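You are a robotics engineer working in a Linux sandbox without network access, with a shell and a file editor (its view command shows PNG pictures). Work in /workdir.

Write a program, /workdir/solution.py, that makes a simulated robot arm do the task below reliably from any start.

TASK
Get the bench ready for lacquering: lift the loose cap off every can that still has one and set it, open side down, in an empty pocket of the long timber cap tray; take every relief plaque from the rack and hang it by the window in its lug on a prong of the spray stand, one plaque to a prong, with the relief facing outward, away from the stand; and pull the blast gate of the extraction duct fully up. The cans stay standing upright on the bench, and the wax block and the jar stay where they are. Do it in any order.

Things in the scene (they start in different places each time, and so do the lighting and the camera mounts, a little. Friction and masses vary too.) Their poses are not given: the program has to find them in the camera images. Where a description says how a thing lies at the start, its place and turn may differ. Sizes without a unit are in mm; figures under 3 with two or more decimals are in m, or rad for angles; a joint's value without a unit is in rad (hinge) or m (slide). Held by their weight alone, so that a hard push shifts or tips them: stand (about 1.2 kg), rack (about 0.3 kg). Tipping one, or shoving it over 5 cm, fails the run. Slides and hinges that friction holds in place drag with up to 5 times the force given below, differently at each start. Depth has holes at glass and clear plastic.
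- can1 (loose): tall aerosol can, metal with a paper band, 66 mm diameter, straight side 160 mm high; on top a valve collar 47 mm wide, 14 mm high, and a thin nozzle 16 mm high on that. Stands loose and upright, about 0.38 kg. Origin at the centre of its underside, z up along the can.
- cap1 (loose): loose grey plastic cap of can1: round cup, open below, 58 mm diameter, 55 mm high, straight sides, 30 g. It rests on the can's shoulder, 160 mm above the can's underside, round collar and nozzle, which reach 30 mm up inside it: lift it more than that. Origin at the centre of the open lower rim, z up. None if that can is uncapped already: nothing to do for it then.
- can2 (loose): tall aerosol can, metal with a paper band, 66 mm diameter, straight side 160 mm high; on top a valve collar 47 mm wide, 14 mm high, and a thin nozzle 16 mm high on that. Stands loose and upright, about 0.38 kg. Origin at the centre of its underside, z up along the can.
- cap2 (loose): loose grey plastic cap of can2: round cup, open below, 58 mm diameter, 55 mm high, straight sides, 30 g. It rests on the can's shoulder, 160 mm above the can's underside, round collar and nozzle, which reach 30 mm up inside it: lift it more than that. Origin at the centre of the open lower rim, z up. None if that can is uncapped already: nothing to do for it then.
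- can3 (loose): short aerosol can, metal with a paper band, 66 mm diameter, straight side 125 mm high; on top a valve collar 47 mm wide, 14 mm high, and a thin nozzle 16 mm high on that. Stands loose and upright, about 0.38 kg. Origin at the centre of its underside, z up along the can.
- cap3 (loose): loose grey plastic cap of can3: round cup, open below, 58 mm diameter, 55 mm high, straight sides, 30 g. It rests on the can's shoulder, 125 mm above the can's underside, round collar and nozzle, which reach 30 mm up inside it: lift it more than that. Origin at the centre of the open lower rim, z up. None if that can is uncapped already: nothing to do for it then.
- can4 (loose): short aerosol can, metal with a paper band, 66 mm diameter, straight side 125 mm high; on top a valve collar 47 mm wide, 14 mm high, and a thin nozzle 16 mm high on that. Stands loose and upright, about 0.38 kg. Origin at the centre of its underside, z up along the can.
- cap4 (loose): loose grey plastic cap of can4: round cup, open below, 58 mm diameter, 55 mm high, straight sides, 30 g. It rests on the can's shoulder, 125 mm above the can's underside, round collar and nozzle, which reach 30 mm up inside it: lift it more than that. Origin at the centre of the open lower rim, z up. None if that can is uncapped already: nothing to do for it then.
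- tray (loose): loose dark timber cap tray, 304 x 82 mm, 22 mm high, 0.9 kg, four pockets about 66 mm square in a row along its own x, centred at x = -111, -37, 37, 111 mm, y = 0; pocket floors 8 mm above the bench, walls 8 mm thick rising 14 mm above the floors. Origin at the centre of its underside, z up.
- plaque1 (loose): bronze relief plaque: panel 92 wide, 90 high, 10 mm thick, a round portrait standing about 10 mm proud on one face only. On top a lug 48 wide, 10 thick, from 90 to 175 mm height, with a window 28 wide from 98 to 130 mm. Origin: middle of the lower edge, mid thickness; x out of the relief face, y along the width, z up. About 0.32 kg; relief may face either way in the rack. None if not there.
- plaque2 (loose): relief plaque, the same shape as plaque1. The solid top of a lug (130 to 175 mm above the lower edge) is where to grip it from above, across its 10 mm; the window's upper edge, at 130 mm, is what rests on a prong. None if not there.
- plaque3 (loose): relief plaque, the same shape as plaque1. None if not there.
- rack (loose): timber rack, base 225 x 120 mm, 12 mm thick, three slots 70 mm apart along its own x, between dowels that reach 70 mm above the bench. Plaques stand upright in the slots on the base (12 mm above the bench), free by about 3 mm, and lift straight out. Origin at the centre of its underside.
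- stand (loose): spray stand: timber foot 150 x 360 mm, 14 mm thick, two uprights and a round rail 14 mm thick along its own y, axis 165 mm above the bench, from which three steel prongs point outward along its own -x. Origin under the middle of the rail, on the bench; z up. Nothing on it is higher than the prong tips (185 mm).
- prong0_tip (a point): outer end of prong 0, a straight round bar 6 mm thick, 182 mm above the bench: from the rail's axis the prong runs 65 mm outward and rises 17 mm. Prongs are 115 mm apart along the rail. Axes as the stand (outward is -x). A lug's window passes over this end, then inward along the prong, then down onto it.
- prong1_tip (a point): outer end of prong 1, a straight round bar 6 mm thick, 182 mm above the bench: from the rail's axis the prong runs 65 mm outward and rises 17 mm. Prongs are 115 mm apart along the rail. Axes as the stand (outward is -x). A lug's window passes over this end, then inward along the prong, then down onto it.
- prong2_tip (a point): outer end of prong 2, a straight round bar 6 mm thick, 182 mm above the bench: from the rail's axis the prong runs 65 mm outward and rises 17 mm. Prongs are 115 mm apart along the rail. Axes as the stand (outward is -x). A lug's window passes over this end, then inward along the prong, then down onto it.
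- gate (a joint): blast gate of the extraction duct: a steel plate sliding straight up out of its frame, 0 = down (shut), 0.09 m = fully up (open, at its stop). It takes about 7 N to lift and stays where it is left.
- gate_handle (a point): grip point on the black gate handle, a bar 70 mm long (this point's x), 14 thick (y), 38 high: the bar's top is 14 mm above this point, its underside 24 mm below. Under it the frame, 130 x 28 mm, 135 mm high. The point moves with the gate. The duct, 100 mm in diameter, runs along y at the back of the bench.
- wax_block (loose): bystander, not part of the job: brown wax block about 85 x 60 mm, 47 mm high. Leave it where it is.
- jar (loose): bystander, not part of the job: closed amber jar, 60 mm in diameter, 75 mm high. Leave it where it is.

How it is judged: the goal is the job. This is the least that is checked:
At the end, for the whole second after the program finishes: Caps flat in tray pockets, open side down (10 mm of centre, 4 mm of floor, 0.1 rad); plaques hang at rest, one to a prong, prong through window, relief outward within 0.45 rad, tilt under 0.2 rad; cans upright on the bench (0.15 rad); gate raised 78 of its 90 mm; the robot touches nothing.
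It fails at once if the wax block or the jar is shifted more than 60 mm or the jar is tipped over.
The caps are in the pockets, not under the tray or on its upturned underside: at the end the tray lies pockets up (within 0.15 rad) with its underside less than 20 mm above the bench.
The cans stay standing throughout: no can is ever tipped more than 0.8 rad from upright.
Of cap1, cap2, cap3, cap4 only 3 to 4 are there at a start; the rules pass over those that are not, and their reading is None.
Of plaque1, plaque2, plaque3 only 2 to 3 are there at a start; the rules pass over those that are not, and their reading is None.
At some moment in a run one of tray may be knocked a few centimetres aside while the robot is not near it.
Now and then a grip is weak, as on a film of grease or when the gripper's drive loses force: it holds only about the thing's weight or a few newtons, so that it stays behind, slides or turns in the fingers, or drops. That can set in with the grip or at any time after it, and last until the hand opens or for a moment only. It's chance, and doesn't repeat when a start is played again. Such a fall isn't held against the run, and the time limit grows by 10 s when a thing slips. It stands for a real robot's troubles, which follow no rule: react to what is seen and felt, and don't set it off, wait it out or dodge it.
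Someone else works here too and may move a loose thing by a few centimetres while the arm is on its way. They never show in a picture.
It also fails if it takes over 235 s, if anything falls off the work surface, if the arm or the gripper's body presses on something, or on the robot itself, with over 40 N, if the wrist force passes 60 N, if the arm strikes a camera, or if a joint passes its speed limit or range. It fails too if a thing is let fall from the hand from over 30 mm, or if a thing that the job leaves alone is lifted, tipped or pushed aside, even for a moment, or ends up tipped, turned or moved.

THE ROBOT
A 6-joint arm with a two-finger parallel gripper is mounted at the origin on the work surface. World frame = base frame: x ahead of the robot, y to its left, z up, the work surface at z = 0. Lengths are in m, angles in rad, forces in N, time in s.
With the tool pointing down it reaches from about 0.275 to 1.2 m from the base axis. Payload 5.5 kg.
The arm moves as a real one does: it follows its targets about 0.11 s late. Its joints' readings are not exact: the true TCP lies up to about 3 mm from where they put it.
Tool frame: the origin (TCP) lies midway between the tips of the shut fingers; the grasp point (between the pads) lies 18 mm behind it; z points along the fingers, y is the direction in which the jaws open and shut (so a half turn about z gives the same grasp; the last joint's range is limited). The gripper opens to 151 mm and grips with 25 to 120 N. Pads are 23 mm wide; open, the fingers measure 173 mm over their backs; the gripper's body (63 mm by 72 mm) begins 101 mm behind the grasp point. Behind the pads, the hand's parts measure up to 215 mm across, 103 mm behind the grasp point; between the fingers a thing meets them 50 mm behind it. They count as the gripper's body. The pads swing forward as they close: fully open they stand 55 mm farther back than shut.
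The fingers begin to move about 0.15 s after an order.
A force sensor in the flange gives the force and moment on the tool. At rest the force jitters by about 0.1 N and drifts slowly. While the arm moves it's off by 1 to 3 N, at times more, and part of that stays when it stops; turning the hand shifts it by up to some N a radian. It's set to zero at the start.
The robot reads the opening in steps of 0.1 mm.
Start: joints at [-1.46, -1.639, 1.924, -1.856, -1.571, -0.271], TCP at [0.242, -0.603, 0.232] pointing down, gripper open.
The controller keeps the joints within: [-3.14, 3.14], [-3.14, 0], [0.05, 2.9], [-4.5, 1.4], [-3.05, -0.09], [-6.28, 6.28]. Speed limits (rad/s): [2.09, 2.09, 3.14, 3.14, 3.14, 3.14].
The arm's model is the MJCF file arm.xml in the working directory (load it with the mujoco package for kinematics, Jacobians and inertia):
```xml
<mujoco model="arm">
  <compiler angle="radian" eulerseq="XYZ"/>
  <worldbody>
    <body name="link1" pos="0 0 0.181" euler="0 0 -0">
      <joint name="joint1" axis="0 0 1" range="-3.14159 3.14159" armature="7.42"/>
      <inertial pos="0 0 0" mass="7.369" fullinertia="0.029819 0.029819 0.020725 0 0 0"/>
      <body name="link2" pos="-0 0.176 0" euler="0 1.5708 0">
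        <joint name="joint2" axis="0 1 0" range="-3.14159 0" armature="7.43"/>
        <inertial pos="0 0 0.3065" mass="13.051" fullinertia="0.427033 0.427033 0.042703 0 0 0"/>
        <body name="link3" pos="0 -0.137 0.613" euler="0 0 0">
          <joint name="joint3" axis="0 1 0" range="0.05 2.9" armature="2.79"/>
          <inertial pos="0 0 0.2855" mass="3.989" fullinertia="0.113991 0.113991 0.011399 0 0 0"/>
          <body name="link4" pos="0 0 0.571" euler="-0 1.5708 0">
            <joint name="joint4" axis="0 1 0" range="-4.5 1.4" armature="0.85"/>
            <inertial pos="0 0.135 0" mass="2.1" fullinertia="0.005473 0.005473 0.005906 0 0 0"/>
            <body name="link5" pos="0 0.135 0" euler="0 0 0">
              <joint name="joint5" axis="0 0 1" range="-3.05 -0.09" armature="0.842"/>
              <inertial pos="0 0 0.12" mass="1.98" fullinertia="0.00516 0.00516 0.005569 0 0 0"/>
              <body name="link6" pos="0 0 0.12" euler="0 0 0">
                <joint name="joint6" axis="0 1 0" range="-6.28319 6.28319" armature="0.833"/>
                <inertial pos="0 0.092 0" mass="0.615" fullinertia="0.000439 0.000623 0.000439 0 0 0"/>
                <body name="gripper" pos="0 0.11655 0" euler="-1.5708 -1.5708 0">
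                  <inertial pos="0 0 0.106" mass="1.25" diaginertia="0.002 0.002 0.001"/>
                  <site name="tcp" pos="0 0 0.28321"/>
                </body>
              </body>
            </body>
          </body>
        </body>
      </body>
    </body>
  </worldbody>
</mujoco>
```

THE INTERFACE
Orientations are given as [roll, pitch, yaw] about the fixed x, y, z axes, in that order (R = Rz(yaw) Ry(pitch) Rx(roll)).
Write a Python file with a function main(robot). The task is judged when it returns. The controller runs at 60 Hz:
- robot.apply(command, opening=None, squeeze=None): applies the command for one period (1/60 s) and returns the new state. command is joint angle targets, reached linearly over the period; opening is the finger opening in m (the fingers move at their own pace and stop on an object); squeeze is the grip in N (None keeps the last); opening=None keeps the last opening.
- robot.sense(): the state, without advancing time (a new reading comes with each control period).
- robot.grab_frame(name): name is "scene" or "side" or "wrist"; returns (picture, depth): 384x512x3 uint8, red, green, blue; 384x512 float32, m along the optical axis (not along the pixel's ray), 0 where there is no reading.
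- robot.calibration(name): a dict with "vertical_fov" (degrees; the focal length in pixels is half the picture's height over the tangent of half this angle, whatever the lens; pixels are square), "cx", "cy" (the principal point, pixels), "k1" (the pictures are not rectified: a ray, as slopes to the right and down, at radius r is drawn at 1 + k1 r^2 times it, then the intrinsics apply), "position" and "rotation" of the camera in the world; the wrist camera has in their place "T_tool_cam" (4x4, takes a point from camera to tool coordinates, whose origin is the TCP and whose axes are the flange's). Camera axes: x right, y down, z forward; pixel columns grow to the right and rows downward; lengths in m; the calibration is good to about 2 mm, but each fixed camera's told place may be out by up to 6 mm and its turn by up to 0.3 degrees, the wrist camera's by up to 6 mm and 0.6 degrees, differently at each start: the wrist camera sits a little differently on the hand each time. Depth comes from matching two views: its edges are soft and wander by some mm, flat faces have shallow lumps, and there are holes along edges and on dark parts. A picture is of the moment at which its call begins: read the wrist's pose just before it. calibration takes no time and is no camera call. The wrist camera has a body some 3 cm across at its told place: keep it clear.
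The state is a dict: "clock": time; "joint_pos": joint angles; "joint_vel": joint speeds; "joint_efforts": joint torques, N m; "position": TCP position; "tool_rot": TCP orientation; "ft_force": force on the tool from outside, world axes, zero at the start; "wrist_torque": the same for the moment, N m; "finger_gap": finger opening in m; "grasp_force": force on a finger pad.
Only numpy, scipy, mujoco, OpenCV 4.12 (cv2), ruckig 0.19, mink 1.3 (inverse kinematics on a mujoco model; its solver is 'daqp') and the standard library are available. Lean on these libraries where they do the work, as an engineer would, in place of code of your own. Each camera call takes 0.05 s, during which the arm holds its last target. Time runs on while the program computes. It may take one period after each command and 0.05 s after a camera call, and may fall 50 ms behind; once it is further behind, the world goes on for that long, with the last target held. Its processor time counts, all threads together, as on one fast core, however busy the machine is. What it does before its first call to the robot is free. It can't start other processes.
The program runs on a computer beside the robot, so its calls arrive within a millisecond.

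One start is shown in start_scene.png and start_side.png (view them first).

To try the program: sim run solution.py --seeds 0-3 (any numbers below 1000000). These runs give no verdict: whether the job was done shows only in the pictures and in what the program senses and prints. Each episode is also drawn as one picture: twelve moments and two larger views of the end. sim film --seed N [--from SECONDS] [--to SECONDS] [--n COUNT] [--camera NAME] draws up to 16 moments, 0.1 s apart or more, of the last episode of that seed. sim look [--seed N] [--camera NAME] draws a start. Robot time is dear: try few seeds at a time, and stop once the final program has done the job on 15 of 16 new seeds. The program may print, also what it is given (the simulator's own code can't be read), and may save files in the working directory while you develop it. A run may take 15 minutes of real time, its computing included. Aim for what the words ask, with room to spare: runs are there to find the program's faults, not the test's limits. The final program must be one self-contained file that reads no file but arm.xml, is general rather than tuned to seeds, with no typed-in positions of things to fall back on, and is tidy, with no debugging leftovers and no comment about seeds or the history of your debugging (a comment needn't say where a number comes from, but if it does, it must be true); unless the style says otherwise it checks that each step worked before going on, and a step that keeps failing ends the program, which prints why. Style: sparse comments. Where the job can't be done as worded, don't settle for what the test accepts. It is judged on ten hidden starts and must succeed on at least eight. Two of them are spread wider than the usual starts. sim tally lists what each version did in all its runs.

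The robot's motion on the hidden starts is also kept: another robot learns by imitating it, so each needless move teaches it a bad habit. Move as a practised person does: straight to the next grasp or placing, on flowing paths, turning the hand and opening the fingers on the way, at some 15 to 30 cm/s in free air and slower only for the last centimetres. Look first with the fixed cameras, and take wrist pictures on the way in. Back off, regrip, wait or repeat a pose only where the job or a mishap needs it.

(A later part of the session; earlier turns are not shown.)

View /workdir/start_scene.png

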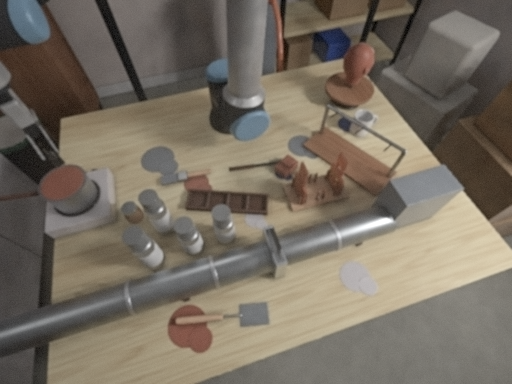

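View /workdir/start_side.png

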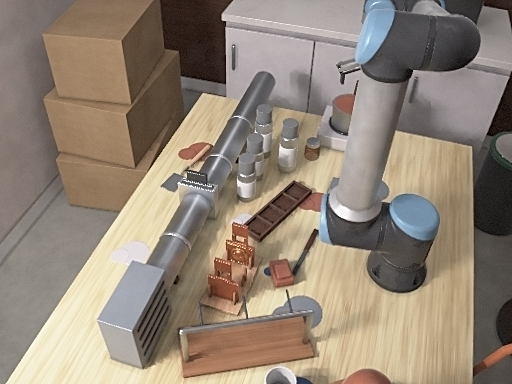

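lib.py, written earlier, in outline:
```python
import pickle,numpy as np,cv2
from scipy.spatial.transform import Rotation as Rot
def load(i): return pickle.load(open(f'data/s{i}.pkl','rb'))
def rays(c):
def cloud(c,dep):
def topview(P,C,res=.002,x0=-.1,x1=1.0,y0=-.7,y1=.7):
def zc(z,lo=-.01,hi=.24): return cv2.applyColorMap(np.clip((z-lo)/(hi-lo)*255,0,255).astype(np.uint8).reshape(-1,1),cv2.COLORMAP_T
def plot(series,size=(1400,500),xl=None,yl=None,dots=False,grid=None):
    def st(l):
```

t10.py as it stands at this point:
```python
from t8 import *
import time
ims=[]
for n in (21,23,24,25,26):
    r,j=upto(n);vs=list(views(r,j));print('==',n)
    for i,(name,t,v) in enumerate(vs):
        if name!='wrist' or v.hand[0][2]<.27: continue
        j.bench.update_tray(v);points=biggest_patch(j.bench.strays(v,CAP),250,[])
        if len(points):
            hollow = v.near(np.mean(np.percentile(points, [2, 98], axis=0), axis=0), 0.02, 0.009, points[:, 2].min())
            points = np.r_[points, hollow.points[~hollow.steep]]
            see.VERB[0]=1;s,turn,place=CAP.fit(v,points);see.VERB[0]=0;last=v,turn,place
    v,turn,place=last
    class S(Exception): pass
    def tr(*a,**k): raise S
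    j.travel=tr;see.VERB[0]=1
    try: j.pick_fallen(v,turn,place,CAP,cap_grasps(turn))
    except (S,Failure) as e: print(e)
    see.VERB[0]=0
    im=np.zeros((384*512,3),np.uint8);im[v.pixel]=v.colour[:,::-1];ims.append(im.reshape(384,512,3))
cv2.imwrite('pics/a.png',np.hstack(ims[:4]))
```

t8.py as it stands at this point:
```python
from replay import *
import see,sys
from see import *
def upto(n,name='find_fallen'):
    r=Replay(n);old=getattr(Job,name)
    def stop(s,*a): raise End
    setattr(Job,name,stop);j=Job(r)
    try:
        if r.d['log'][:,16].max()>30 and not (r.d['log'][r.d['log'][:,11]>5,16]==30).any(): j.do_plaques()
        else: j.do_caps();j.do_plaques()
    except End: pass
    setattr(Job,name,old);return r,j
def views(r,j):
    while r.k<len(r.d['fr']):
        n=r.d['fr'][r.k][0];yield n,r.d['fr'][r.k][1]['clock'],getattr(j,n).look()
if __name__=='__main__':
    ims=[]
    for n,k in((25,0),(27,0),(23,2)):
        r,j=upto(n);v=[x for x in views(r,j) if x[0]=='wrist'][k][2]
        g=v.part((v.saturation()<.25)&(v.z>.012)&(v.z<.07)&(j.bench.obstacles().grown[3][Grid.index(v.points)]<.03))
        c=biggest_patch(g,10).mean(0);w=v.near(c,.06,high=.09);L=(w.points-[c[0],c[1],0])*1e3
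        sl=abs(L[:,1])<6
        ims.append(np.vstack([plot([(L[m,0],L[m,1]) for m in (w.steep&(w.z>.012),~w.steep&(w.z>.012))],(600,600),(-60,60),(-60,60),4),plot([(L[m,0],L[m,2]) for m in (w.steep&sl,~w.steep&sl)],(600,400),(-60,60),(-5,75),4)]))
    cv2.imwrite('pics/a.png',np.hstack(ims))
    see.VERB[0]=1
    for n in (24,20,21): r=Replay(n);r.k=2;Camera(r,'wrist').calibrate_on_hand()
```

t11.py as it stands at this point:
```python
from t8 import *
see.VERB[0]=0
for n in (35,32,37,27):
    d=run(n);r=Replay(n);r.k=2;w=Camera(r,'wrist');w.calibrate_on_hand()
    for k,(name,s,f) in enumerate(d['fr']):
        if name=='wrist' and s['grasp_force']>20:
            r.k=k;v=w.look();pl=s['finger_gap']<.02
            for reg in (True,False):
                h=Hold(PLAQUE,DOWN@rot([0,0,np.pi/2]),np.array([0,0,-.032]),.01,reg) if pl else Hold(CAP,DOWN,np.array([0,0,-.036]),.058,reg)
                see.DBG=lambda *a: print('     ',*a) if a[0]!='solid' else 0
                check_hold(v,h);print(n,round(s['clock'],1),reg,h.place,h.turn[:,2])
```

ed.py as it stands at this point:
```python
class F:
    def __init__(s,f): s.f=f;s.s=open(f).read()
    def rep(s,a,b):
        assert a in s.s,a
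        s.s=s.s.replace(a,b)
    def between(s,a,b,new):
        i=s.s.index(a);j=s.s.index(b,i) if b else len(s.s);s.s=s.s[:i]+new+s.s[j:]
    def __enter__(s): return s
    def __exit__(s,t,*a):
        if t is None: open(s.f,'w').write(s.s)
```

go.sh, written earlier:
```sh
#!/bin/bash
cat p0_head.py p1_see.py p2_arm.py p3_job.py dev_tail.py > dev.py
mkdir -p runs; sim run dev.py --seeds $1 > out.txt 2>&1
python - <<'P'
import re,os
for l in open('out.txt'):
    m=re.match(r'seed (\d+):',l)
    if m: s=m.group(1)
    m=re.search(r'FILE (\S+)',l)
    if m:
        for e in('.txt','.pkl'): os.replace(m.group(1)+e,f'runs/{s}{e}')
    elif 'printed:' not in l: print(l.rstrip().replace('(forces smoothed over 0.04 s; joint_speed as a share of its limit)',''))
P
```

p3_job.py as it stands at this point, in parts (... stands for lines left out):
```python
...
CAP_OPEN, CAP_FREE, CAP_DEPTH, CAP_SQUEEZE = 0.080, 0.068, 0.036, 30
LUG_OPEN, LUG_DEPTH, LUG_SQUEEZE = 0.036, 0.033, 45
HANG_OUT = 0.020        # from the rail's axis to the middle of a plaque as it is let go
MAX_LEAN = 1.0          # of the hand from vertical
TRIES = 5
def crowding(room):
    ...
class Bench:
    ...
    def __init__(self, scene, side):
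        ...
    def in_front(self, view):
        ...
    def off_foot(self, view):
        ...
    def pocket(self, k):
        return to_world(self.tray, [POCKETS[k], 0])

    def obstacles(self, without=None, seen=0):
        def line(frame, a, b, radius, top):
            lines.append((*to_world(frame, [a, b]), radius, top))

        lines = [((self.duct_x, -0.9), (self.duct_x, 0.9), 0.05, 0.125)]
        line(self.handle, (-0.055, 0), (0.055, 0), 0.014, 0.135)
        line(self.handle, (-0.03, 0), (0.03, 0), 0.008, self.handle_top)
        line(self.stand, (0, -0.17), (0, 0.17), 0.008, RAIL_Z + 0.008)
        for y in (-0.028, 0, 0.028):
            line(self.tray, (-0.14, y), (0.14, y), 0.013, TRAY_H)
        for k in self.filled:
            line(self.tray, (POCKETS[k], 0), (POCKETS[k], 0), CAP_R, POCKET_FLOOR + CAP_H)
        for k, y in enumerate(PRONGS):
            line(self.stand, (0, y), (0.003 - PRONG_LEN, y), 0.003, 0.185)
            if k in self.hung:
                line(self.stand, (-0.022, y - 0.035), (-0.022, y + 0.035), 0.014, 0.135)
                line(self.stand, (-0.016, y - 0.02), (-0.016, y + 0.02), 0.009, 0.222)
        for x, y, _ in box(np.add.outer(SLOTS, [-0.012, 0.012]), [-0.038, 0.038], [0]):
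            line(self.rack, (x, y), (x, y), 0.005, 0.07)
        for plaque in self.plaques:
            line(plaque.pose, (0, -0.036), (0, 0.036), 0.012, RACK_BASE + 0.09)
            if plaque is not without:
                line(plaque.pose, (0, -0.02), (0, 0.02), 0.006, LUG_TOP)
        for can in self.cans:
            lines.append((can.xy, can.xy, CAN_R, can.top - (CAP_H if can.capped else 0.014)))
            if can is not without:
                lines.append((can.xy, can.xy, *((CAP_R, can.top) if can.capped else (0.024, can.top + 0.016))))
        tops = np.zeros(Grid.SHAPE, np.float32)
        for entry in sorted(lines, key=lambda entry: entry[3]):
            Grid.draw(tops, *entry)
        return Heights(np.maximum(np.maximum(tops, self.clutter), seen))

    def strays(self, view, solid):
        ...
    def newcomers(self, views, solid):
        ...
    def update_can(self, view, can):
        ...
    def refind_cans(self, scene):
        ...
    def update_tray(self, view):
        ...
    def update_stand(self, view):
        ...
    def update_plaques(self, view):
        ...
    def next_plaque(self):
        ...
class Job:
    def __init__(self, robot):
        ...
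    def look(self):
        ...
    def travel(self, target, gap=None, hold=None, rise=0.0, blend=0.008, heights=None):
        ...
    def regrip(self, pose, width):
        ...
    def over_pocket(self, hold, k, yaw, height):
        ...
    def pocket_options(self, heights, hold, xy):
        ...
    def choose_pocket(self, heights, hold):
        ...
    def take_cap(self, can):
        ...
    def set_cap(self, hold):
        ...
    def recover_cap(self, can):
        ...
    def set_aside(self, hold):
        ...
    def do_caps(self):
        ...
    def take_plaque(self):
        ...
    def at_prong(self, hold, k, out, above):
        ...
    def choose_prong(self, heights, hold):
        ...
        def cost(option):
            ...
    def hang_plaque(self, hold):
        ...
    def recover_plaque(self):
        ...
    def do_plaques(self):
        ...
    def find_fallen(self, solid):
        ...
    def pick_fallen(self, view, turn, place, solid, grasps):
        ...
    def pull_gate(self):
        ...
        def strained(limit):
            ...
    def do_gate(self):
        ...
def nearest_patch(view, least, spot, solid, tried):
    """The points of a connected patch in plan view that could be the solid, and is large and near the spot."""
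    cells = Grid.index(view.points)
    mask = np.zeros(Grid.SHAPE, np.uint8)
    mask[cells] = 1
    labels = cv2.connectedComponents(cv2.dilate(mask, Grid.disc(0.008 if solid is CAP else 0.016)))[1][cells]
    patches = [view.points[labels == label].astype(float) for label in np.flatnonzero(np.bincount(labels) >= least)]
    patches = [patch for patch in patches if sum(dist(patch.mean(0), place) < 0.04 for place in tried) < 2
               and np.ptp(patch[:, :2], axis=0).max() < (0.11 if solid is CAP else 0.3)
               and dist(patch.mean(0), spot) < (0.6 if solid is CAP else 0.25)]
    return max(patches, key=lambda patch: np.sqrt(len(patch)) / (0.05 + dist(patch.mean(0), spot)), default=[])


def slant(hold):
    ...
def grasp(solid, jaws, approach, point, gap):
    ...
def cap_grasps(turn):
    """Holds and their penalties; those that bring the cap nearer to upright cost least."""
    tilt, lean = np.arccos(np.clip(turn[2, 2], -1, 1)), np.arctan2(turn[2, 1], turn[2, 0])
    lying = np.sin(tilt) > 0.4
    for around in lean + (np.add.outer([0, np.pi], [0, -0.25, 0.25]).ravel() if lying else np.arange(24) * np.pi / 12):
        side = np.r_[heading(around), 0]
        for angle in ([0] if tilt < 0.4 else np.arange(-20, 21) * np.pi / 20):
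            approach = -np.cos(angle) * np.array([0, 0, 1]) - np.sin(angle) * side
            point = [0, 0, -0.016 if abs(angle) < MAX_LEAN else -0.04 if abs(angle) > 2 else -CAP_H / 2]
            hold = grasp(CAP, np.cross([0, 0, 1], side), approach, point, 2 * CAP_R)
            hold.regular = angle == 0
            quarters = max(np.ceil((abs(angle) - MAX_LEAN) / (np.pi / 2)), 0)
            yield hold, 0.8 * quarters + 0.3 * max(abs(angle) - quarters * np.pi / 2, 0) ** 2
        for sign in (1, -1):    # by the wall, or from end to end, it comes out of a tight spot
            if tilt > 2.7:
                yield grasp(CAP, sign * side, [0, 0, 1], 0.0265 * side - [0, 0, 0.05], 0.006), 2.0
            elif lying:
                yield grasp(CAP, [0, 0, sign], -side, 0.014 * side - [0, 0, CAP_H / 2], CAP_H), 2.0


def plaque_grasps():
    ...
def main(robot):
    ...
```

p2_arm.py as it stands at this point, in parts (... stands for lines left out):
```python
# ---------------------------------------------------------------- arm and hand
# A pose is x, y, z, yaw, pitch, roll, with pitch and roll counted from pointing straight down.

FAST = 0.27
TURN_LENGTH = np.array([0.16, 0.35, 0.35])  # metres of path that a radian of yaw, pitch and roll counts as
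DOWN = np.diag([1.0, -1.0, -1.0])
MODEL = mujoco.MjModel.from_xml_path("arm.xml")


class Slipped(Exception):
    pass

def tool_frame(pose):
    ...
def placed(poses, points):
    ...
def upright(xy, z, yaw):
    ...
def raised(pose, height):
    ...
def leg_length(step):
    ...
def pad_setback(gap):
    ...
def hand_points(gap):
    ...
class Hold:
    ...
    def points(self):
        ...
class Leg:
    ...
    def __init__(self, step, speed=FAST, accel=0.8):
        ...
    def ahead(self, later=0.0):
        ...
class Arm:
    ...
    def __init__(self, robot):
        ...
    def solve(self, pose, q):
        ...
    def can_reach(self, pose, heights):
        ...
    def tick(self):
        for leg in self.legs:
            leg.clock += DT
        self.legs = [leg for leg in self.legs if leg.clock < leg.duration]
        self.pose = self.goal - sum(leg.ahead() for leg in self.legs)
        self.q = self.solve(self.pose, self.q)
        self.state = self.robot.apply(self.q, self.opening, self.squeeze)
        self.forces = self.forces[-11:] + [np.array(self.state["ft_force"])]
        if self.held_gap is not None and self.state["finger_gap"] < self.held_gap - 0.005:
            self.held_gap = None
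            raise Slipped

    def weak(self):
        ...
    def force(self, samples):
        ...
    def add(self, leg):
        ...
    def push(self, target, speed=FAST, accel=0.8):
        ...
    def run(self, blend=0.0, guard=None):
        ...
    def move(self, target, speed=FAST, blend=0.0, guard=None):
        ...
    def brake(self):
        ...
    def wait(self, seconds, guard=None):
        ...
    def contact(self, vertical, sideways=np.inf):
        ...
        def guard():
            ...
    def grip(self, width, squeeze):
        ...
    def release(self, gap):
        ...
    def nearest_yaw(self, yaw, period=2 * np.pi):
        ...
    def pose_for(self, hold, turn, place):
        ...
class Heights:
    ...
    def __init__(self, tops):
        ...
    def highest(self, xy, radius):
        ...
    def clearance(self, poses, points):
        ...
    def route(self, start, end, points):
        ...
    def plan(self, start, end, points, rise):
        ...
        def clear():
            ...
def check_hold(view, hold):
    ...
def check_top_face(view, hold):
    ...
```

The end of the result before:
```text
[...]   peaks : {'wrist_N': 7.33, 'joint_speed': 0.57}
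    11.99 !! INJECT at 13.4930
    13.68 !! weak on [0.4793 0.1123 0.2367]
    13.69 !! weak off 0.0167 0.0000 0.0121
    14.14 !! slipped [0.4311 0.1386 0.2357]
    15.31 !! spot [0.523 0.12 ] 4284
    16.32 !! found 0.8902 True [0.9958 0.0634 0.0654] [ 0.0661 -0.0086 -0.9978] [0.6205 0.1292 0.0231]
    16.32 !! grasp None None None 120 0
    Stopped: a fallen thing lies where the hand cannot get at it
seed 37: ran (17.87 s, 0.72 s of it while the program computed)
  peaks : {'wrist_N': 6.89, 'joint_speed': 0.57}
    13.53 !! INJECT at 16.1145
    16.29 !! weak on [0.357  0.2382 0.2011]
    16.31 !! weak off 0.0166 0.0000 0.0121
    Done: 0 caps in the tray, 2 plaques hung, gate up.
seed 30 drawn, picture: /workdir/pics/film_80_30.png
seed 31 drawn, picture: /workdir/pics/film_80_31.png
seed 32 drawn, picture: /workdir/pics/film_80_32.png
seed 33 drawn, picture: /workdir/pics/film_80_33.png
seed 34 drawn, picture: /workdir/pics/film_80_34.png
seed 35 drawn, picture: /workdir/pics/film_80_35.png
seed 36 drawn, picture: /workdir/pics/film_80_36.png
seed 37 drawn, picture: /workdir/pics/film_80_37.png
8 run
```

```bash
cd /workdir && cat > t10.py <<'E'
from lib import *
import sys
ims=[]
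for n in map(int,sys.argv[1:]):
    fr=run(n)['fr'];w=[f for f in fr if f[0]=='wrist'][-1];ims.append(w[2][0][...,::-1])
if len(ims)%2: ims.append(ims[0]*0)
cv2.imwrite('pics/a.png',np.vstack([np.hstack(ims[i:i+2]) for i in range(0,len(ims),2)]))
E
python t10.py 31 32 33 36
```

View /workdir/pics/a.png

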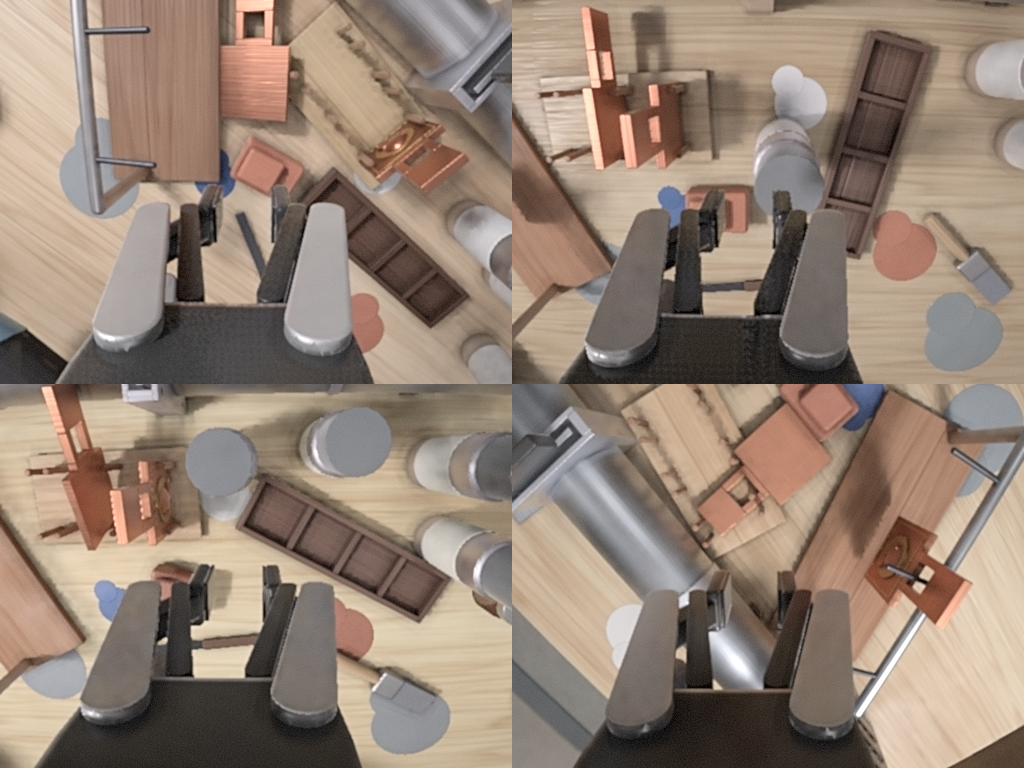

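```bash
cd /workdir && cat > t11.py <<'E'
from t8 import *
import re
for n in (31,32,33,36):
    r=Replay(n);j=Job(r);got=[]
    def pf(view,turn,place,solid,grasps): got.extend([view,turn,place]);raise End
    j.pick_fallen=pf
    try: j.do_plaques()
    except (End,AssertionError) as e: print(repr(e))
    if not got: continue
    view,turn,place=got;bench=j.bench;arm=j.arm
    print(n,place,bench.duct_x,bench.handle,bench.rack)
    around = view.near(place, 0.35, 0.004, 0.26);around = around.part(~around.steep)
    others = PLAQUE.tree.query((around.points - place) @ turn, distance_upper_bound=0.006)[0] > 1
    H={'known':bench.obstacles(),'seen':Heights(cv2.medianBlur(Grid.tops(around.points[others]), 3))}
    for hold,pen in plaque_grasps():
        pose=arm.pose_for(hold,turn,place);lean=np.arccos(-tool_frame(pose)[2,2])
        if lean<.7 and abs(np.linalg.norm((hold.place+hold.turn@[0,0,-.016])-[0,0,-.018-pad_setback(hold.gap)])-.004)<.0005 and abs(pose[3]-arm.goal[3])<1.58:
            o=[]
            for k,h in H.items():
                P=hand_points(hold.gap+.016);w=placed(pose,P)[0];d=h.grown[0][Grid.index(w)]+.002-w[:,2];i=d.argmax();o+=[k,round(d[i],3),P[i].round(3),w[i].round(3)]
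            print('  ',round(lean,2),hold.gap,*o)
E
python t11.py
```

```text
End()
31 [0.597  0.2326 0.0181] 0.6924828946590423 [ 0.6925 -0.0121  0.    ] [0.5664 0.0458 1.4309]
   0.63 0.048 known 0.063 [ 0.02   0.051 -0.065] [0.64  0.217 0.064] seen 0.012 [ 0.011 -0.043 -0.007] [ 0.566  0.254 -0.01 ]
   0.51 0.048 known 0.053 [ 0.02   0.065 -0.065] [0.643 0.206 0.074] seen 0.012 [ 0.011 -0.043 -0.007] [ 0.568  0.255 -0.01 ]
   0.41 0.048 known 0.011 [ 0.011 -0.043 -0.007] [ 0.569  0.257 -0.009] seen 0.011 [ 0.011 -0.043 -0.007] [ 0.569  0.257 -0.009]
End()
32 [0.6395 0.1866 0.0713] 0.6988968715071678 [0.6989 0.0005 0.    ] [0.5045 0.1801 1.6015]
   0.14 0.01 known 0.016 [ 0.02  -0.046 -0.059] [0.648 0.234 0.111] seen -0.053 [ 0.011 -0.024 -0.001] [0.632 0.21  0.055]
   0.28 0.01 known 0.021 [ 0.02  -0.046 -0.059] [0.654 0.234 0.106] seen -0.052 [ 0.011 -0.024 -0.001] [0.63  0.21  0.054]
   0.43 0.01 known 0.032 [ 0.012 -0.035 -0.048] [0.648 0.222 0.095] seen -0.051 [ 0.011 -0.024 -0.001] [0.627 0.21  0.053]
   0.58 0.01 known 0.044 [ 0.011  0.024 -0.037] [0.646 0.163 0.083] seen -0.05 [ 0.011 -0.024 -0.001] [0.625 0.21  0.052]
End()
33 [0.6559 0.0948 0.1225] 0.6924651101231576 [0.6925 0.0107 0.    ] [0.5265 0.0933 1.5887]
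   0.1 0.01 known 0.023 [ 0.    -0.024 -0.001] [0.643 0.119 0.104] seen -0.015 [ 0.011  0.015 -0.001] [0.652 0.079 0.106]
   0.07 0.01 known 0.024 [ 0.011 -0.024 -0.001] [0.652 0.118 0.103] seen -0.013 [ 0.011  0.015 -0.001] [0.65  0.079 0.104]
   0.21 0.01 known 0.025 [ 0.011 -0.024 -0.001] [0.65  0.118 0.102] seen -0.015 [ 0.011  0.024 -0.001] [0.648 0.07  0.103]
   0.36 0.01 known 0.026 [ 0.011 -0.024 -0.001] [0.647 0.118 0.101] seen -0.021 [ 0.011  0.024 -0.001] [0.645 0.07  0.102]
   0.51 0.01 known 0.027 [ 0.011 -0.024 -0.001] [0.645 0.118 0.1  ] seen -0.02 [ 0.011  0.024 -0.001] [0.643 0.07  0.102]
   0.66 0.01 known 0.027 [ 0.011 -0.024 -0.001] [0.642 0.118 0.1  ] seen -0.024 [ 0.011  0.015 -0.019] [0.652 0.08  0.115]
End()
36 [0.6205 0.1292 0.0231] 0.6931322515010834 [ 0.6931 -0.0253  0.    ] [0.5548 0.0713 1.6425]
   0.61 0.048 known 0.081 [-0.012 -0.054 -0.054] [0.638 0.076 0.046] seen 0.048 [-0.02  -0.051 -0.065] [0.651 0.08  0.05 ]
   0.46 0.048 known 0.072 [-0.02   0.065 -0.065] [0.639 0.196 0.055] seen 0.037 [-0.02  -0.065 -0.065] [0.647 0.066 0.056]
   0.31 0.048 known 0.065 [-0.02  -0.051 -0.065] [0.641 0.08  0.062] seen 0.02 [-0.02  -0.065 -0.065] [0.642 0.066 0.062]
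   0.16 0.048 known 0.06 [ 0.011  0.034 -0.007] [0.59  0.161 0.012] seen 0.008 [-0.011  0.034 -0.007] [0.612 0.163 0.009]
```

```bash
cd /workdir && python - <<'E'
from ed import F
with F('p3_job.py') as f:
    f.rep('''        lines = [((self.duct_x, -0.9), (self.duct_x, 0.9), 0.05, 0.125)]
''','''        lines = [((self.duct_x, -0.9), (self.duct_x, 0.9), radius, top)
                 for radius, top in ((0.05, 0.095), (0.046, 0.105), (0.04, 0.115), (0.03, 0.125))]
''')
E
./go.sh 21,23,24,25,26,27 "$(cat capinj.txt)" 2>&1 | cut -c1-200
```

```text
seed 21: ran (17.83 s, 2.45 s of it while the program computed)
  peaks : {'wrist_N': 6.37, 'joint_speed': 0.25}
    10.95 !! INJECT at 11.7888
    11.97 !! weak on [ 0.5808 -0.283   0.2587]
    11.98 !! weak off 0.0166 0.0000 0.0612
    12.42 !! slipped [ 0.5517 -0.1665  0.259 ]
    13.38 !! spot [ 0.5449 -0.2135] 1389
    14.32 !! found 0.9454 False [-0.9495 -0.3138  0.0074] [ 0.3139 -0.949   0.0298] [ 0.5233 -0.2272  0.0289]
    15.92 !! ends -0.1147 0.0222
    15.92 !! found 0.9405 True [-0.9611 -0.276   0.0087] [ 0.2749 -0.9593 -0.0648] [ 0.5199 -0.226   0.0289]
    15.92 !! grasp None None None 84 0
    Stopped: a fallen thing lies where the hand cannot get at it
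seed 23: ran (32.52 s, 4.13 s of it while the program computed)
  peaks : {'wrist_N': 26.11, 'joint_speed': 0.48}; upsets: ['tray was moved 27 mm at 5.4 s']
    4.02 !! INJECT at 5.2750
    5.45 !! weak on [ 0.4522 -0.3361  0.2322]
    5.47 !! weak off 0.0167 0.0000 0.0605
    5.90 !! slipped [ 0.4282 -0.2929  0.1628]
    7.35 !! spot [ 0.4288 -0.1944] 1543
    8.45 !! found 0.7668 True [ 0.0339 -0.2679 -0.9629] [ 0.0269  0.9633 -0.2671] [ 0.4272 -0.2028  0.0148]
    8.45 !! grasp 1.0501 [ 0.4292 -0.175   0.0376 -1.6203  0.8323  0.104 ] 0.0580 376 247
    11.27 !! again 0.9708 [ 0.0002 -0.0033 -0.    ]
    14.15 !! set aside [ 0.3208 -0.1583  0.0089 -2.013  -0.4712  0.    ] 2.0420
    19.54 !! found 0.9793 False [-0.4728 -0.8809  0.0204] [ 0.88   -0.4708  0.0636] [ 0.3105 -0.1822  0.029 ]
    21.47 !! ends -0.0989 0.0220
    21.47 !! found 0.9420 True [-0.4722 -0.8807  0.0363] [ 0.8805 -0.4732 -0.0271] [ 0.3081 -0.1827  0.0291]
    21.47 !! grasp 0.5920 [ 0.3218 -0.157   0.0091 -2.063   0.5921  0.    ] 0.0580 80 14
    23.65 !! again 0.9072 [-0.001  -0.0036  0.    ]
    23.65 !! ends 0.2202 -0.0009
    29.28 !! refit 0.9826 [-0.0532 -0.0284 -0.0147] [-0.0063 -0.0008  0.0011]
    Stopped: TEST OK
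seed 24: ran (39.03 s, 3.87 s of it while the program computed)
  peaks : {'wrist_N': 6.06, 'joint_speed': 0.66}; upsets: ['tray was moved 35 mm at 5.0 s']
    10.45 !! INJECT at 11.4829
    11.65 !! weak on [ 0.5063 -0.3344  0.2343]
    11.67 !! weak off 0.0167 0.0000 0.0611
    12.10 !! slipped [ 0.4327 -0.2433  0.2288]
    13.33 !! spot [ 0.5041 -0.2675] 2175
    14.30 !! found 0.9272 False [-0.6586  0.7525 -0.0027] [-0.7514 -0.6578 -0.0514] [ 0.4902 -0.245   0.0282]
    15.91 !! ends -0.1523 0.0232
    15.91 !! found 0.8805 True [ 0.6853 -0.7283 -0.0049] [0.7236 0.68   0.1182] [ 0.5261 -0.2864  0.0286]
    15.91 !! grasp 1.2039 [ 0.5097 -0.269   0.0056 -3.9574  0.1522 -0.    ] 0.0580 84 4
    17.98 !! again 0.9322 [ 0.0009 -0.0005 -0.0003]
    17.98 !! ends -0.1128 0.0244
    21.03 !! set aside [ 0.3227 -0.1975  0.0066 -2.3866  0.1571  0.    ] -1.7279
    26.18 !! found 0.9049 False [0.711  0.7032 0.0056] [-0.7029  0.7103  0.0376] [ 0.3389 -0.1821  0.0283]
    28.07 !! ends -0.1042 0.0231
    28.07 !! found 0.9151 True [0.7081 0.7059 0.0192] [-0.7055  0.7083 -0.0232] [ 0.3411 -0.1811  0.0289]
    28.07 !! grasp 0.8655 [ 0.3183 -0.2039  0.0117 -2.3578 -0.7662 -0.    ] 0.0580 84 10
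    30.48 !! again 0.9891 [ 0.0001 -0.0011  0.0002]
    30.48 !! ends 0.1310 -0.0010
    36.07 !! refit 0.9855 [ 0.0224 -0.0032  0.0093] [-0.0011 -0.0001 -0.0011]
    Stopped: TEST OK
seed 25: ran (11.55 s, 2.32 s of it while the program computed)
  peaks : {'wrist_N': 4.11, 'joint_speed': 0.25}
    4.03 !! INJECT at 4.9643
    5.14 !! weak on [ 0.4975 -0.3544  0.2105]
    5.16 !! weak off 0.0166 0.0000 0.0606
    5.59 !! slipped [ 0.4693 -0.2362  0.2123]
    6.88 !! fixed [ 0.4879 -0.3386] 206
    8.11 !! found 0.9417 False [-0.9452 -0.3264  0.01  ] [ 0.3259 -0.9448 -0.0336] [ 0.4701 -0.3577  0.028 ]
    9.68 !! ends 0.1547 -0.0108
    9.68 !! found 0.8946 True [-0.9394 -0.3424  0.0165] [ 0.3427 -0.9393  0.0192] [ 0.4694 -0.3597  0.0282]
    9.68 !! grasp None None None 84 0
    Stopped: a fallen thing lies where the hand cannot get at it
seed 26: ran (53.69 s, 5.58 s of it while the program computed)
  peaks : {'wrist_N': 10.94, 'joint_speed': 0.91}; upsets: ['tray knocked at 14.0 s']
    3.26 !! INJECT at 4.2894
    4.46 !! weak on [ 0.3981 -0.3982  0.2343]
    4.47 !! weak off 0.0167 0.0000 0.0606
    4.91 !! slipped [ 0.343  -0.3685  0.1769]
    6.33 !! spot [ 0.1776 -0.3743] 838
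    7.51 !! found 0.5929 True [-0.0043  0.0468 -0.9989] [-0.9997  0.0232  0.0053] [ 0.1818 -0.3738  0.0003]
    7.51 !! grasp 1.1344 [ 0.2006 -0.3782  0.0262 -0.2323 -0.9289  0.0759] 0.0580 384 369
    10.24 !! again 0.9130 [ 0.0016 -0.001   0.0008]
    13.29 !! set aside [ 0.1987 -0.3802  0.0107  0.1604  0.6283  0.    ] -2.1991
    18.44 !! found 0.9322 False [-0.9996  0.0217  0.0152] [-0.0217 -0.9998 -0.0029] [ 0.1792 -0.3878  0.029 ]
    20.41 !! ends 0.1263 -0.0076
    20.41 !! found 0.8896 True [-0.9996  0.0189  0.0215] [-0.0177 -0.9983  0.0547] [ 0.1804 -0.3908  0.0294]
    20.41 !! grasp 2.0044 [ 0.2077 -0.3913  0.0199  1.5519  0.      0.0215] 0.0550 84 6
    22.65 !! again 0.9284 [-0.0002  0.0029 -0.0003]
    25.60 !! set aside [ 0.2    -0.38    0.0211  1.5519  0.      0.    ] 0
    28.87 !! found 0.9835 False [-0.9683  0.2499 -0.    ] [-0.2497 -0.9676  0.0372] [ 0.1787 -0.3752  0.0286]
    30.42 !! ends -0.1289 0.0199
    30.42 !! found 0.8831 True [-0.9832  0.1794  0.0336] [-0.1776 -0.9828  0.0514] [ 0.177  -0.374   0.0296]
    30.42 !! grasp 2.0089 [ 0.2037 -0.3789  0.0199  1.3903  0.      0.0336] 0.0550 84 8
    32.55 !! again 0.8348 [ 0.0023 -0.0015  0.0001]
    35.50 !! set aside [ 0.2    -0.38    0.0211  1.783   0.      0.    ] 0
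    39.12 !! found 0.9625 False [0.9901 0.1382 0.0247] [-0.1376  0.9902 -0.0241] [ 0.2325 -0.393   0.0294]
    40.72 !! ends 0.1367 -0.0072
    40.72 !! found 0.8959 True [-0.9894 -0.1389  0.0426] [ 0.141  -0.9887  0.0517] [ 0.183  -0.4049  0.0293]
    40.72 !! grasp 0.3807 [ 0.2145 -0.4005  0.0114  0.1394 -0.7428  0.    ] 0.0580 80 16
    42.78 !! again 0.9710 [-0.0035  0.0036  0.0002]
    42.78 !! ends 0.1189 -0.0023
    48.36 !! refit 0.9710 [ 0.0091  0.0117 -0.0127] [0.0007 0.0003 0.0004]
    51.92 !! found 0.8236 True [-0.001  -0.0028  1.    ] [0.9999 0.0128 0.0011] [ 0.4191 -0.252   0.063 ]
    Stopped: TEST OK
seed 27: ran (32.85 s, 1.45 s of it while the program computed)
  peaks : {'wrist_N': 4.1, 'joint_speed': 0.59}; upsets: ['tray was moved 32 mm at 4.8 s']
    10.94 !! INJECT at 12.4555
    12.62 !! weak on [ 0.468  -0.2257  0.2244]
    12.64 !! weak off 0.0167 0.0000 0.0605
    13.11 !! slipped [ 0.4579 -0.2067  0.1285]
    14.64 !! fixed [ 0.3652 -0.3582] 357
    16.02 !! spot [ 0.5576 -0.2733] 370
    17.42 !! fixed [ 0.3628 -0.3663] 198
    18.90 !! fixed [ 0.3628 -0.3663] 341
    20.77 !! spot [ 0.171  -0.5996] 499
    22.52 !! spot [ 0.3618 -0.3767] 1639
    24.37 !! fixed [ 0.3618 -0.3767] 323
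    26.42 !! fixed [ 0.3618 -0.3767] 329
    28.33 !! fixed [ 0.3618 -0.3767] 331
    31.50 !! fixed [ 0.3618 -0.3767] 332
    Stopped: cannot find the thing that was dropped
seed 21 drawn, picture: /workdir/pics/film_86_21.png
seed 23 drawn, picture: /workdir/pics/film_86_23.png
seed 24 drawn, picture: /workdir/pics/film_86_24.png
seed 25 drawn, picture: /workdir/pics/film_86_25.png
seed 26 drawn, picture: /workdir/pics/film_86_26.png
seed 27 drawn, picture: /workdir/pics/film_86_27.png
6 run
```

```bash
cd /workdir && sh mk.sh; python t10.py 21 25 27; cat > t12.py <<'E'
from t8 import *
r=Replay(26);a=Arm(r);L=r.d['log'];q=a.q;Q=[]
for l in L:
    q=a.solve(np.r_[l[1:4],l[6],l[5],wrap(l[4]-np.pi)],q);Q.append(q)
V=np.abs(np.diff(Q,axis=0))/np.diff(L[:,0])[:,None]/[2.09,2.09,3.14,3.14,3.14,3.14]
for j in range(6): i=V[:,j].argmax();print(j,V[i,j],L[i,:7])
E
python t12.py
```

View /workdir/pics/a.png

```text
0 0.745783018500968 [ 9.2917  0.159  -0.338   0.1909 -3.1062 -0.3646 -0.831 ]
1 0.7758860538077756 [ 9.8417  0.1596 -0.365   0.0899 -3.0755 -0.7881 -0.3812]
2 0.2434356078035965 [42.3667  0.1622 -0.4181  0.093   3.1392 -0.597   0.4482]
3 0.3181529299018837 [46.7417  0.2496 -0.37    0.0747 -3.1362 -0.4729 -0.2879]
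4 0.3437236379768384 [46.9417  0.272  -0.354   0.0798 -3.136  -0.3193 -0.5355]
5 0.9170061727174766 [46.8417  0.2608 -0.3619  0.077  -3.136  -0.3956 -0.4114]
```

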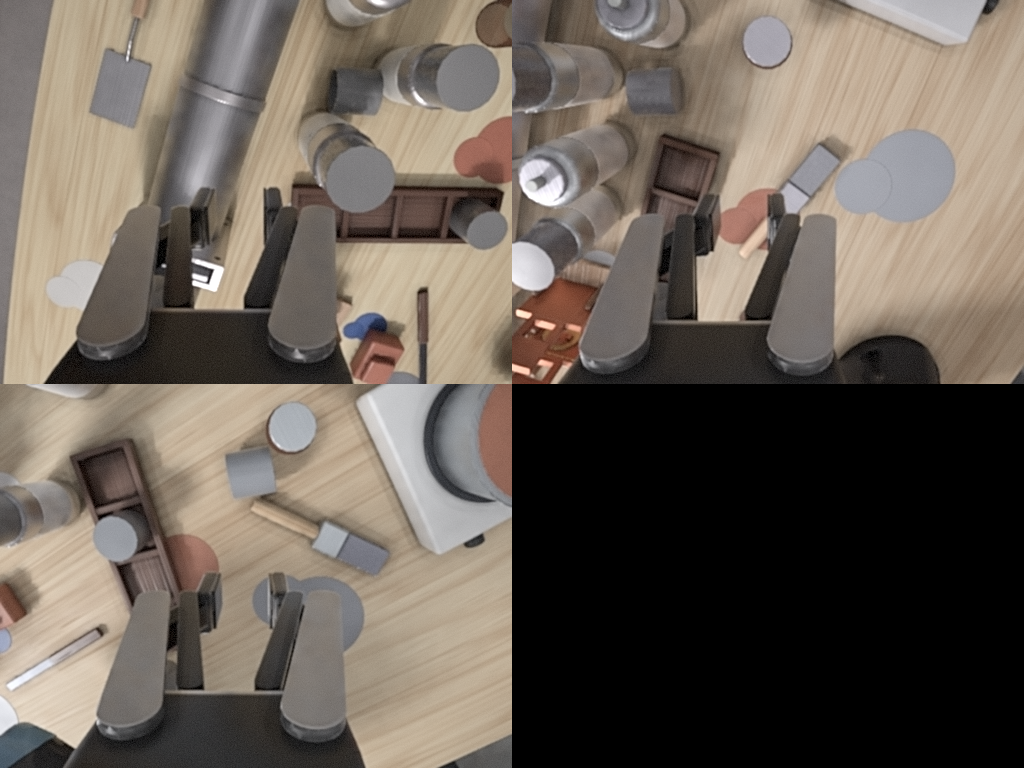

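```bash
cd /workdir && cat > t11.py <<'E'
from t8 import *
r,j=upto(27)
V=[x for x in views(r,j) if x[0]=='wrist'];v=V[-1][2]
j.bench.update_tray(v)
s=j.bench.strays(v,CAP).near([.36,-.38],.15)
print(len(s),np.ptp(s.points,axis=0),np.histogram(s.z,np.arange(0.02,.1,.01)))
w=v.near([.36,-.38],.05,.027);print(len(w),np.percentile(w.saturation(),[10,50,90]),np.percentile(j.bench.clutter[Grid.index(w.points)],[10,50,90]))
L=(s.points-[.36,-.38,0])*1e3
cv2.imwrite('pics/a.png',plot([(L[m,0],L[m,1]) for m in (s.steep,~s.steep)],(600,600),(-150,150),(-150,150),2))
r=Replay(25);j=Job(r);got=[]
def pf(view,turn,place,solid,grasps): got.extend([view,turn,place]);raise End
j.pick_fallen=pf
try: j.do_caps()
except (End,AssertionError) as e: print(repr(e))
view,turn,place=got;bench=j.bench;arm=j.arm
around = view.near(place, 0.35, 0.004, 0.26);around = around.part(~around.steep)
others = CAP.tree.query((around.points - place) @ turn, distance_upper_bound=0.006)[0] > 1
H={'known':bench.obstacles(),'seen':Heights(cv2.medianBlur(Grid.tops(around.points[others]), 3))}
for hold,pen in cap_grasps(turn):
    pose=arm.pose_for(hold,turn,place);lean=np.arccos(-tool_frame(pose)[2,2])
    if lean<1 and pen<.5:
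        o=[]
        for k,h in H.items():
            P=hand_points(hold.gap+.016);w=placed(pose,P)[0];d=h.grown[0][Grid.index(w)]+.002-w[:,2];i=d.argmax();o+=[k,round(d[i],3),P[i].round(3),w[i].round(3)]
        print('  ',round(lean,2),hold.gap,*o)
E
python t11.py
```

```text
2177 [0.1866 0.2299 0.1851] (array([  30,  136,  448, 1462,    1,   80,    1]), array([0.02, 0.03, 0.04, 0.05, 0.06, 0.07, 0.08, 0.09]))
2374 [-0.0608 -0.0497  0.0648] [0. 0. 0.]
End()
   0.93 0.058 known 0.056 [-0.02  -0.07  -0.067] [ 0.487 -0.428  0.07 ] seen 0.07 [-0.012 -0.059 -0.056] [ 0.487 -0.416  0.057]
   0.77 0.058 known 0.067 [-0.012 -0.059 -0.056] [ 0.491 -0.414  0.06 ] seen 0.071 [-0.012 -0.059 -0.056] [ 0.491 -0.414  0.06 ]
   0.61 0.058 known 0.081 [-0.02  -0.07  -0.067] [ 0.5   -0.423  0.075] seen 0.073 [ 0.    -0.059 -0.056] [ 0.487 -0.416  0.055]
   0.95 0.058 known 0.075 [-0.02  -0.07  -0.067] [ 0.489 -0.436  0.051] seen 0.089 [-0.02  -0.07  -0.067] [ 0.489 -0.436  0.051]
   0.8 0.058 known 0.102 [-0.02  -0.07  -0.067] [ 0.496 -0.434  0.054] seen 0.095 [-0.007 -0.07  -0.067] [ 0.487 -0.435  0.046]
   0.65 0.058 known 0.11 [-0.012 -0.059 -0.056] [ 0.498 -0.419  0.046] seen 0.095 [-0.012 -0.059 -0.056] [ 0.498 -0.419  0.046]
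   0.95 0.058 known 0.003 [ 0.011  0.048 -0.009] [ 0.474 -0.313 -0.001] seen 0.003 [ 0.011  0.048 -0.009] [ 0.474 -0.313 -0.001]
   0.8 0.058 known 0.003 [ 0.011  0.048 -0.009] [ 0.472 -0.314 -0.001] seen 0.003 [ 0.011  0.048 -0.009] [ 0.472 -0.314 -0.001]
   0.65 0.058 known 0.003 [ 0.011  0.048 -0.009] [ 0.469 -0.315 -0.001] seen 0.044 [-0.007 -0.07  -0.067] [ 0.486 -0.415  0.084]
   0.61 0.058 known 0.081 [ 0.02   0.07  -0.067] [ 0.5   -0.423  0.075] seen 0.073 [ 0.     0.059 -0.056] [ 0.487 -0.416  0.055]
   0.77 0.058 known 0.067 [ 0.012  0.059 -0.056] [ 0.491 -0.414  0.06 ] seen 0.071 [ 0.012  0.059 -0.056] [ 0.491 -0.414  0.06 ]
   0.93 0.058 known 0.056 [ 0.02   0.07  -0.067] [ 0.487 -0.428  0.07 ] seen 0.07 [ 0.012  0.059 -0.056] [ 0.487 -0.416  0.057]
   0.65 0.058 known 0.11 [ 0.012  0.059 -0.056] [ 0.498 -0.419  0.046] seen 0.095 [ 0.012  0.059 -0.056] [ 0.498 -0.419  0.046]
   0.8 0.058 known 0.102 [ 0.02   0.07  -0.067] [ 0.496 -0.434  0.054] seen 0.095 [ 0.007  0.07  -0.067] [ 0.487 -0.435  0.046]
   0.95 0.058 known 0.075 [ 0.02   0.07  -0.067] [ 0.489 -0.436  0.051] seen 0.089 [ 0.02   0.07  -0.067] [ 0.489 -0.436  0.051]
   0.65 0.058 known 0.003 [-0.011 -0.048 -0.009] [ 0.469 -0.315 -0.001] seen 0.044 [ 0.007  0.07  -0.067] [ 0.486 -0.415  0.084]
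   0.8 0.058 known 0.003 [-0.011 -0.048 -0.009] [ 0.472 -0.314 -0.001] seen 0.003 [-0.011 -0.048 -0.009] [ 0.472 -0.314 -0.001]
   0.95 0.058 known 0.003 [-0.011 -0.048 -0.009] [ 0.474 -0.313 -0.001] seen 0.003 [-0.011 -0.048 -0.009] [ 0.474 -0.313 -0.001]
```

```bash
cd /workdir && python - <<'E'
from ed import F
with F('p3_job.py') as f:
    f.rep('''            point = [0, 0, -0.016 if abs(angle) < MAX_LEAN else -0.04 if abs(angle) > 2 else -CAP_H / 2]
            hold = grasp(CAP, np.cross([0, 0, 1], side), approach, point, 2 * CAP_R)
            hold.regular = angle == 0
            quarters = max(np.ceil((abs(angle) - MAX_LEAN) / (np.pi / 2)), 0)
            yield hold, 0.8 * quarters + 0.3 * max(abs(angle) - quarters * np.pi / 2, 0) ** 2
''','''            point = [0, 0, -0.016 if abs(angle) < MAX_LEAN else -0.04 if abs(angle) > 2 else -CAP_H / 2]
            quarters = max(np.ceil((abs(angle) - MAX_LEAN) / (np.pi / 2)), 0)
            for back in (0, 0.008) if lying else (0,):
                hold = grasp(CAP, np.cross([0, 0, 1], side), approach, point - back * approach, 2 * CAP_R)
                hold.regular = angle == 0
                yield hold, 0.8 * quarters + 0.3 * max(abs(angle) - quarters * np.pi / 2, 0) ** 2 + 20 * back
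''')
    f.rep('''    cells = Grid.index(view.points)
    mask = np.zeros(Grid.SHAPE, np.uint8)
    mask[cells] = 1
    labels = cv2.connectedComponents(cv2.dilate(mask, Grid.disc(0.008 if solid is CAP else 0.016)))[1][cells]
    patches = [view.points[labels == label].astype(float) for label in np.flatnonzero(np.bincount(labels) >= least)]
''','''    mask = np.zeros(Grid.SHAPE, np.uint8)
    mask[Grid.index(view.points[~view.steep])] = 1
    mask = cv2.dilate(mask, Grid.disc(0.008 if solid is CAP else 0.016))
    count, labels = cv2.connectedComponents(mask)
    labels = labels[Grid.index(view.points)]
    patches = [view.points[labels == label].astype(float) for label in range(1, count)]
''')
    f.rep('''    patches = [patch for patch in patches if sum(dist(patch.mean(0), place) < 0.04 for place in tried) < 2
''','''    patches = [patch for patch in patches if len(patch) >= least
               and sum(dist(patch.mean(0), place) < 0.04 for place in tried) < 2
''')
    f.rep("(0.11 if solid is CAP else 0.3)","(0.14 if solid is CAP else 0.3)")
with F('p2_arm.py') as f:
    f.rep('''        for leg in self.legs:
            leg.clock += DT
        self.legs = [leg for leg in self.legs if leg.clock < leg.duration]
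        self.pose = self.goal - sum(leg.ahead() for leg in self.legs)
        self.q = self.solve(self.pose, self.q)
''','''        q = self.solve(self.goal - sum(leg.ahead(DT) for leg in self.legs), self.q)
        slowdown = max(np.max(np.abs(q - self.q) / (JOINT_SPEEDS * DT)), 1)
        for leg in self.legs:
            leg.clock += DT / slowdown
        self.legs = [leg for leg in self.legs if leg.clock < leg.duration]
        self.pose = self.goal - sum(leg.ahead() for leg in self.legs)
        self.q = self.solve(self.pose, q)
''')
    f.rep('''FAST = 0.27
''','''FAST = 0.27
JOINT_SPEEDS = 0.75 * np.array([2.09, 2.09, 3.14, 3.14, 3.14, 3.14])
''')
E
sh mk.sh; cat > t13.py <<'E'
from t8 import *
r,j=upto(27)
for nm,t,v in views(r,j):
    if nm!='wrist': continue
    j.bench.update_tray(v)
    p=nearest_patch(j.bench.strays(v,CAP),250,np.array([.36,-.38]),CAP,[])
    print(t,len(p),len(p) and (p.mean(0),np.ptp(p,axis=0),CAP.fit(v,p)[::2]))
E
python t13.py
```

```text
14.525 0 0
15.95 1995 (array([ 0.3666, -0.3723,  0.0516]), array([0.0689, 0.0651, 0.0328]), (0.9522988004995498, array([ 0.3597, -0.3978,  0.0289])))
17.3 0 0
18.7833 1976 (array([ 0.3655, -0.3724,  0.0518]), array([0.0671, 0.064 , 0.0332]), (0.9325060141993781, array([ 0.359 , -0.398 ,  0.0278])))
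20.7 1952 (array([ 0.367 , -0.3736,  0.051 ]), array([0.0671, 0.0657, 0.0327]), (0.8983487764314564, array([ 0.3755, -0.3494,  0.0284])))
22.45 1631 (array([ 0.3618, -0.3769,  0.0506]), array([0.0704, 0.0652, 0.0332]), (0.8985720375106564, array([ 0.3769, -0.3473,  0.0288])))
24.25 1984 (array([ 0.3666, -0.3736,  0.0514]), array([0.0674, 0.0679, 0.0329]), (0.921236559139785, array([ 0.3577, -0.3983,  0.0278])))
26.1667 1981 (array([ 0.3661, -0.3734,  0.0509]), array([0.0678, 0.0669, 0.0325]), (0.9441736792893876, array([ 0.3756, -0.3506,  0.0286])))
28.2167 1981 (array([ 0.366 , -0.3729,  0.0515]), array([0.0652, 0.0641, 0.0324]), (0.9412751285647498, array([ 0.3585, -0.3977,  0.0279])))
31.3833 2076 (array([ 0.3666, -0.3733,  0.0514]), array([0.0675, 0.0656, 0.0331]), (0.9387750836120401, array([ 0.3573, -0.3977,  0.0277])))
```

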